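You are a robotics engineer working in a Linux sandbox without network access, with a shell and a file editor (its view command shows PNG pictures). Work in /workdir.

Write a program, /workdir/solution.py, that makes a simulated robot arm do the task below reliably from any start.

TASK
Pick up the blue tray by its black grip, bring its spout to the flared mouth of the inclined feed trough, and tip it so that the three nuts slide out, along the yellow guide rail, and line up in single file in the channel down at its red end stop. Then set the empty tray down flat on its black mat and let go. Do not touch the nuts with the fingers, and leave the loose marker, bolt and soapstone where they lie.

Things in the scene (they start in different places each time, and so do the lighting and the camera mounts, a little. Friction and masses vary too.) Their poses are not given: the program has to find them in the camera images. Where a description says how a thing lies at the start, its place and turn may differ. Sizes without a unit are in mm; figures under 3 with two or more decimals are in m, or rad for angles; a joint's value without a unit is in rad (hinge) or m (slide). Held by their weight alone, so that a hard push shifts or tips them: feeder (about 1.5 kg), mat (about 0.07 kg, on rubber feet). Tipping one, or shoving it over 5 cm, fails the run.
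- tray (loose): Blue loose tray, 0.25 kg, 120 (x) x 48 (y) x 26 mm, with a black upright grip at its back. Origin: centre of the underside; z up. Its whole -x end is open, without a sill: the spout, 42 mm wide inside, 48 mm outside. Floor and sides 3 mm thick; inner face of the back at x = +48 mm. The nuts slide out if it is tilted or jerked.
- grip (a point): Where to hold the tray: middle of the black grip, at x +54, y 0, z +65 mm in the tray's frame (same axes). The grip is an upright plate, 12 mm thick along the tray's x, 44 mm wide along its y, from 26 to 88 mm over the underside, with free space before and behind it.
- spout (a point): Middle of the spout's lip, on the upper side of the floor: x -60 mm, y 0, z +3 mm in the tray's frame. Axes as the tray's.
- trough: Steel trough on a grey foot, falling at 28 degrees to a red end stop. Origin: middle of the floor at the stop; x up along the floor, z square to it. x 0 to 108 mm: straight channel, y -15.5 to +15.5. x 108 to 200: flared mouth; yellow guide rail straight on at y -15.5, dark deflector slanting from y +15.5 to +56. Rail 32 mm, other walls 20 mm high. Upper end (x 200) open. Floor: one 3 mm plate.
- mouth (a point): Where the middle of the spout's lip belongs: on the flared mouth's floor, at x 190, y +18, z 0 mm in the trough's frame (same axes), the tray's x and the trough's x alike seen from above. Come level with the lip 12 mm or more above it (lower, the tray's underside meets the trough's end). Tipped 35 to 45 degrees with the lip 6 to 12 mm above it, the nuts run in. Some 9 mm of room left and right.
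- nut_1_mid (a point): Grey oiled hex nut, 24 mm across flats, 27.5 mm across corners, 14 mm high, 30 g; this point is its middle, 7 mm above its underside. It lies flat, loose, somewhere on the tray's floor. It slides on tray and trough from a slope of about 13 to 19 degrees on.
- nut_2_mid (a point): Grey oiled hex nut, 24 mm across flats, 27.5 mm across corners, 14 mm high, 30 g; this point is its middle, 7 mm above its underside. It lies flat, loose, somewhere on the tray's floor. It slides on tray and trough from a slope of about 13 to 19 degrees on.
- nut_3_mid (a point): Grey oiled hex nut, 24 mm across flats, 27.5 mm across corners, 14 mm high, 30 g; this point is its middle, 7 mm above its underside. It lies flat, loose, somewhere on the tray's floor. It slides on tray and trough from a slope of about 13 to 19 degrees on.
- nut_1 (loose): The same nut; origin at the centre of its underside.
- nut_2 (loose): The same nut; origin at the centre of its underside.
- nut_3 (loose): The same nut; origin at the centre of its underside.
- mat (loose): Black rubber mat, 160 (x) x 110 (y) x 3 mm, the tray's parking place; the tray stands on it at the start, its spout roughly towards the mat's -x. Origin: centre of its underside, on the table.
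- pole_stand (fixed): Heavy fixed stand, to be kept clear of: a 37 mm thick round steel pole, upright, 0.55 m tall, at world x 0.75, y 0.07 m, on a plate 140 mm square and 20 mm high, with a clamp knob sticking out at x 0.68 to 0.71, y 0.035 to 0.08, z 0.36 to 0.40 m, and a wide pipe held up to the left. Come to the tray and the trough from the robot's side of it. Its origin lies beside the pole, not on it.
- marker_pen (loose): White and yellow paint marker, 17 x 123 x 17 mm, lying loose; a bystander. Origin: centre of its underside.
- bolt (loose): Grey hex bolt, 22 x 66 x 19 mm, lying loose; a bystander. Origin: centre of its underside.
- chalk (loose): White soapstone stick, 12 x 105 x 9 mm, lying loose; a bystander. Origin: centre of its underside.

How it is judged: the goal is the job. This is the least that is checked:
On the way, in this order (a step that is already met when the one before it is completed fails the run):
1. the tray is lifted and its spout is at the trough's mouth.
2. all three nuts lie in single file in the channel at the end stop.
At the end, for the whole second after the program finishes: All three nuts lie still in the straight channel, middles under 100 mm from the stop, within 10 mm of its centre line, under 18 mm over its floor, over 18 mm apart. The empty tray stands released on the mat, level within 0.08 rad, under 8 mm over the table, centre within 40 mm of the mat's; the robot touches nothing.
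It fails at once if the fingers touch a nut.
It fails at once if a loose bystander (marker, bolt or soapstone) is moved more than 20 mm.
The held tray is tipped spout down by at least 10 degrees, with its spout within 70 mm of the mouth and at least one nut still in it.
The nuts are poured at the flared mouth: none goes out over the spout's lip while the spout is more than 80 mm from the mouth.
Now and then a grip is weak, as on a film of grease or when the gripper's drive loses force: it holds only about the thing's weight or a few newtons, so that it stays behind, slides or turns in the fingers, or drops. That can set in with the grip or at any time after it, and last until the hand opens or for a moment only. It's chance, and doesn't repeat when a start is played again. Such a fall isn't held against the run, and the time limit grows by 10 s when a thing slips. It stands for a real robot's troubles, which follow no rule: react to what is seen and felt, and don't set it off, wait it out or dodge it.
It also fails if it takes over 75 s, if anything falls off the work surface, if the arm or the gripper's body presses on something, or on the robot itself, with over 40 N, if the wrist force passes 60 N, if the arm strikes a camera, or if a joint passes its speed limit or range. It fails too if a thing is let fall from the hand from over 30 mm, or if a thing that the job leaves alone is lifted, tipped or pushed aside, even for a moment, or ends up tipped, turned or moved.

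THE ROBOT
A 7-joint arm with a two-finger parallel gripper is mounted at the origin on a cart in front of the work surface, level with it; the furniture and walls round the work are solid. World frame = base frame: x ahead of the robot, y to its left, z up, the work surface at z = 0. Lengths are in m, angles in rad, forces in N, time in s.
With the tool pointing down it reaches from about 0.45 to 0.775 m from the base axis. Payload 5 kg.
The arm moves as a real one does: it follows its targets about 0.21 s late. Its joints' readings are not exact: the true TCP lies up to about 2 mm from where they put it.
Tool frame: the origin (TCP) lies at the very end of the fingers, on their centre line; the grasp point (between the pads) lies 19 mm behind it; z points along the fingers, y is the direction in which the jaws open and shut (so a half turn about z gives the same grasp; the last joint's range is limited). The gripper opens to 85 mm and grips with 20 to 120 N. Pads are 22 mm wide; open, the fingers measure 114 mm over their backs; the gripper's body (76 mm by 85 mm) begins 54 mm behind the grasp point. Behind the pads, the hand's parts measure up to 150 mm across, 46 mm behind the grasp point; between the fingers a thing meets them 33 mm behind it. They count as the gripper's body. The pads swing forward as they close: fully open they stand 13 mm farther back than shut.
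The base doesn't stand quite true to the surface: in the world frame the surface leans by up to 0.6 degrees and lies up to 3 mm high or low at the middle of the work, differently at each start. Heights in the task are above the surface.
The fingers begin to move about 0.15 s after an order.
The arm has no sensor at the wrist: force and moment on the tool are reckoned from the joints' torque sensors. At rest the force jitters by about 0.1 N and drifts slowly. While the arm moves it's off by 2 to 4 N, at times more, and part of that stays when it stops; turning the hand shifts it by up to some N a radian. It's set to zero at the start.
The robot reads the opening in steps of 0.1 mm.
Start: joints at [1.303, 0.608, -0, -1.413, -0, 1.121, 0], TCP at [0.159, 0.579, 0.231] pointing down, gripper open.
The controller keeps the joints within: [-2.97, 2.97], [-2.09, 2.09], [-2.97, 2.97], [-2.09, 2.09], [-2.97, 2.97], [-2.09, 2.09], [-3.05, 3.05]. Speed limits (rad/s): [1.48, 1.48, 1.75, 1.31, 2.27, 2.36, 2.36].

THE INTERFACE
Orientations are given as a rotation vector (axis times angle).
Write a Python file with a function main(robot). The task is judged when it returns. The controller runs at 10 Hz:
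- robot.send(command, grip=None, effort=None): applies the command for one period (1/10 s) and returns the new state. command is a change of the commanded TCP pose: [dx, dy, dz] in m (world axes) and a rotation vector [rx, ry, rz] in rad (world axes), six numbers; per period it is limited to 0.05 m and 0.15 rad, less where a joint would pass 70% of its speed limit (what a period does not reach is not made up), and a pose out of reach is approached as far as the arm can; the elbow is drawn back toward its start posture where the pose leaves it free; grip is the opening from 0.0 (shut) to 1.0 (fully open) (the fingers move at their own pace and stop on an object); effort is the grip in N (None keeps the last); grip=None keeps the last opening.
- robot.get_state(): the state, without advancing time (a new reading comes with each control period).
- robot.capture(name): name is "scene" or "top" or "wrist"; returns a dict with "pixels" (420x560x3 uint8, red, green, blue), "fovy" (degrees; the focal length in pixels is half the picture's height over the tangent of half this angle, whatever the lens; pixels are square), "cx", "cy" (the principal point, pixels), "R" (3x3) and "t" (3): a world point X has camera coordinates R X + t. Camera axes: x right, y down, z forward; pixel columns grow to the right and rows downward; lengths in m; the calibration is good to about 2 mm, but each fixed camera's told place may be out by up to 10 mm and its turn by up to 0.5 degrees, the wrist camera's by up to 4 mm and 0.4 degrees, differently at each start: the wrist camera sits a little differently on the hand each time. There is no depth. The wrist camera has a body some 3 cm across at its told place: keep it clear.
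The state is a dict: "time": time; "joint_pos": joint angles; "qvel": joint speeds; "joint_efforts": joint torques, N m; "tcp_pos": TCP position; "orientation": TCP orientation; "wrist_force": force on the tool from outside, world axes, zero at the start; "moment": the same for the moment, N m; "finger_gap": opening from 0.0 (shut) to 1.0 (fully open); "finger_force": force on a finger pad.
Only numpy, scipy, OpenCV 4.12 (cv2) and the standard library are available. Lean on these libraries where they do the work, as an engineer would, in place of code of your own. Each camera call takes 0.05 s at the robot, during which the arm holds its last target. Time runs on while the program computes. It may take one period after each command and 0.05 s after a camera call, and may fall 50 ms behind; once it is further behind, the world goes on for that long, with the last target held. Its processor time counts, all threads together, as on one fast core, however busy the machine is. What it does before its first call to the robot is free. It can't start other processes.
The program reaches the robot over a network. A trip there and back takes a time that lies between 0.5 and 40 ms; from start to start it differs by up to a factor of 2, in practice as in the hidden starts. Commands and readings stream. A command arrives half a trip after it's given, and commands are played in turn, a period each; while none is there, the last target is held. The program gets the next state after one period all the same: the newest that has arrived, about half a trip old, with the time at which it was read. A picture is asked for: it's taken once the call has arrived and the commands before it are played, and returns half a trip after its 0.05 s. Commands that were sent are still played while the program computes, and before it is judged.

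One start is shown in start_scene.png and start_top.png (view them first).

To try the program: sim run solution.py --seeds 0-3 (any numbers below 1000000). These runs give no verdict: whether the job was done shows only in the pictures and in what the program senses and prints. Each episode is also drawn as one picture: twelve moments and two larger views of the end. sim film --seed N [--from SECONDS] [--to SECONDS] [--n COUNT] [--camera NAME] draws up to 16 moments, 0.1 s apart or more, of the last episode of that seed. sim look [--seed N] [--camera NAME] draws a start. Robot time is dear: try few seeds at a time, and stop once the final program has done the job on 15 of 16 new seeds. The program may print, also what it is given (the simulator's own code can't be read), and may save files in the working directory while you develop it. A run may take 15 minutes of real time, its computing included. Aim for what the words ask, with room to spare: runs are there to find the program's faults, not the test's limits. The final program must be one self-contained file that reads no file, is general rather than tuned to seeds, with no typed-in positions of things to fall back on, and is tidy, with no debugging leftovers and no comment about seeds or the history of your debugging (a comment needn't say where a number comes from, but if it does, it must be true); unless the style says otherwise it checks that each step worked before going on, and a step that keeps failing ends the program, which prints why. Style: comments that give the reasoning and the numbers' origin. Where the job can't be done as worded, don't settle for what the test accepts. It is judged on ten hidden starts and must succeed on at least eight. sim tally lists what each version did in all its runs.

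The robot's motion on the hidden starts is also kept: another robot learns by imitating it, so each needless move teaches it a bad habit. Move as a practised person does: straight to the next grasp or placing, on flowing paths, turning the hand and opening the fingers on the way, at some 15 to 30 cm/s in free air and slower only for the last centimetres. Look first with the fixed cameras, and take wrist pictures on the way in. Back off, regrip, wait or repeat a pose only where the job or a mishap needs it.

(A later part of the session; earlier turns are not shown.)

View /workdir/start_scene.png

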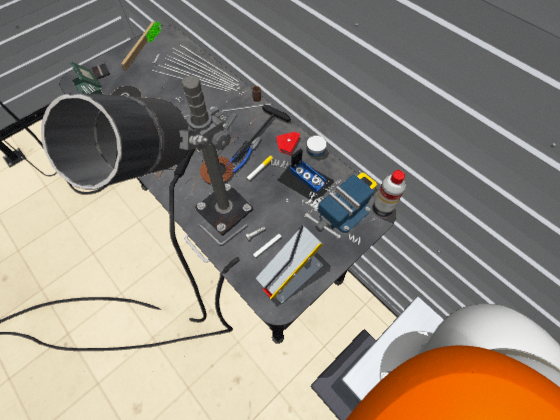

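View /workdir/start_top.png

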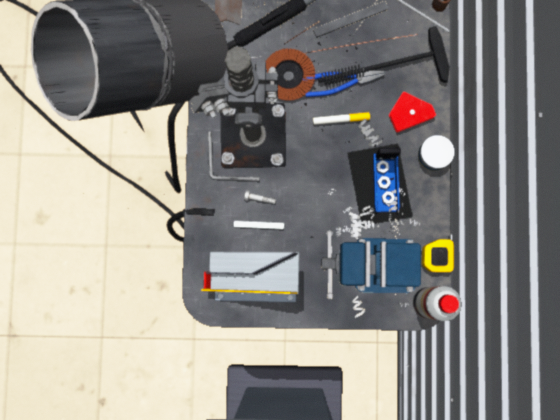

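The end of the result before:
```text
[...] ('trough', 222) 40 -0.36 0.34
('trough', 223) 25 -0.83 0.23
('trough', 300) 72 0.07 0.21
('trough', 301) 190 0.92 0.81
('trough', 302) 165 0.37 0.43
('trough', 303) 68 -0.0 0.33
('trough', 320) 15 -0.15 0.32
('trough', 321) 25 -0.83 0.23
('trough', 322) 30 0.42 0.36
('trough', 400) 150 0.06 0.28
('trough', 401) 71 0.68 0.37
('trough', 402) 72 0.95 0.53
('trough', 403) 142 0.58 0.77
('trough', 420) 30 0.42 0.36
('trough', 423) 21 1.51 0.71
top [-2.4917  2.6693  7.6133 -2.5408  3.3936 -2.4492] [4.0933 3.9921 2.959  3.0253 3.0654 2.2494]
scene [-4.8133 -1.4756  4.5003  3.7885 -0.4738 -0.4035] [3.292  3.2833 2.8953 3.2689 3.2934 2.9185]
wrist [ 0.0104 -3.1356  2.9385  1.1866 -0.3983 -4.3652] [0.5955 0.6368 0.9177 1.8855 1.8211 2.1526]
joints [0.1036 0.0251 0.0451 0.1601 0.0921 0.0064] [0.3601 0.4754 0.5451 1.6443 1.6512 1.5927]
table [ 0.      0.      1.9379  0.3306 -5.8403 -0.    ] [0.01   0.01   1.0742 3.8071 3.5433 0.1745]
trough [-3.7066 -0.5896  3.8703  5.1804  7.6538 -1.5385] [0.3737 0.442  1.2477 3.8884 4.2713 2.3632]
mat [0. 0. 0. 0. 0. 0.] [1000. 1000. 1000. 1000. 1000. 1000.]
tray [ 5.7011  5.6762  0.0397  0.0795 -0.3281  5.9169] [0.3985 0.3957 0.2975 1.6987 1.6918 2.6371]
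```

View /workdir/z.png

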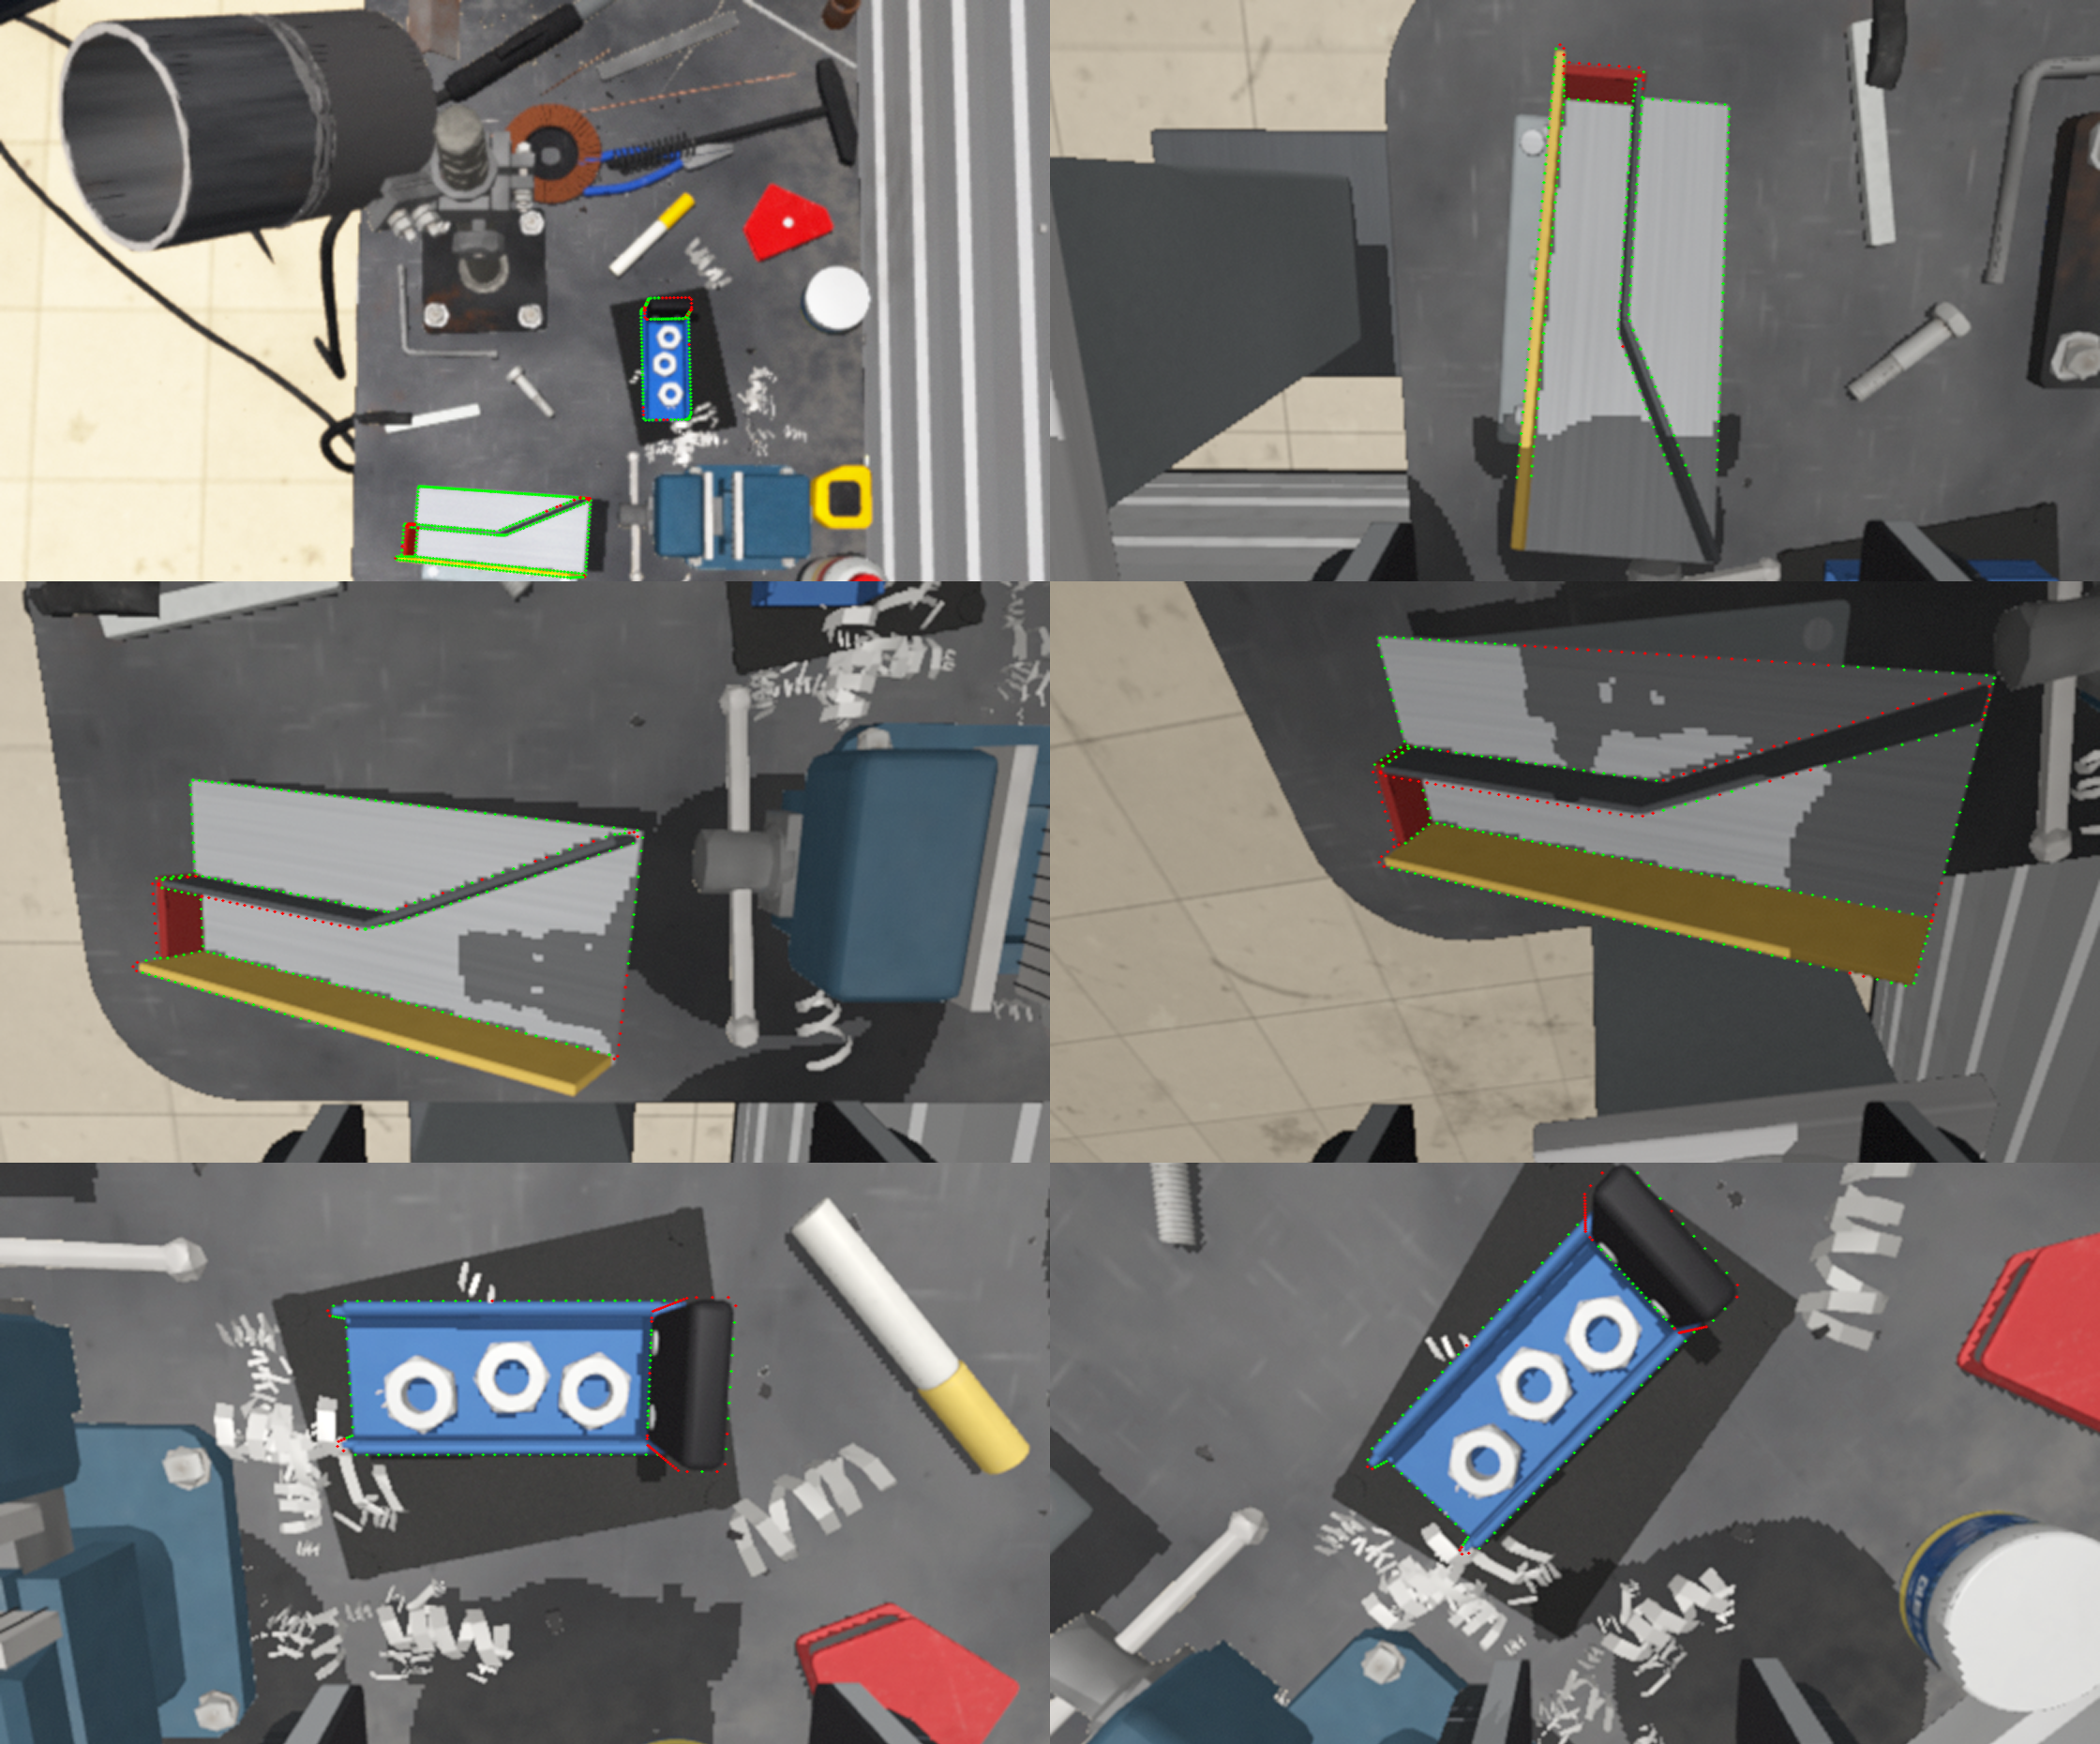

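```bash
cd /workdir; cat > cu.py <<'E'
import pickle,cv2,numpy as np
ds=[pickle.load(open(f'data/p{k}.pkl','rb')) for k in range(12)]
pics,_=pickle.load(open('data/s0.pkl','rb'))
o=[]
for im in [d['top']['pixels'] for d in ds[:8]]+[ds[5]['scene']['pixels'],ds[11]['scene']['pixels'],pics[17]['pixels'],pics[7]['pixels']]:
    r,g,b=np.moveaxis(im.astype(float),-1,0);t=r+g+b+30
    c=(b-(r+g)/2)/t
    v=im[...,::-1]//3
    v[c>.15]=(0,0,255);v[c>.2]=(0,255,0);v[c>.25]=(255,0,0)
    v[(np.minimum(r,g)-b)/t>.13]=(0,255,255)
    v[(r-g)/t>.25]=(255,0,255)
    o.append(v)
cv2.imwrite('z.png',np.vstack([np.hstack(o[i:i+3]) for i in range(0,12,3)]))
E
python3 cu.py
```

View /workdir/z.png

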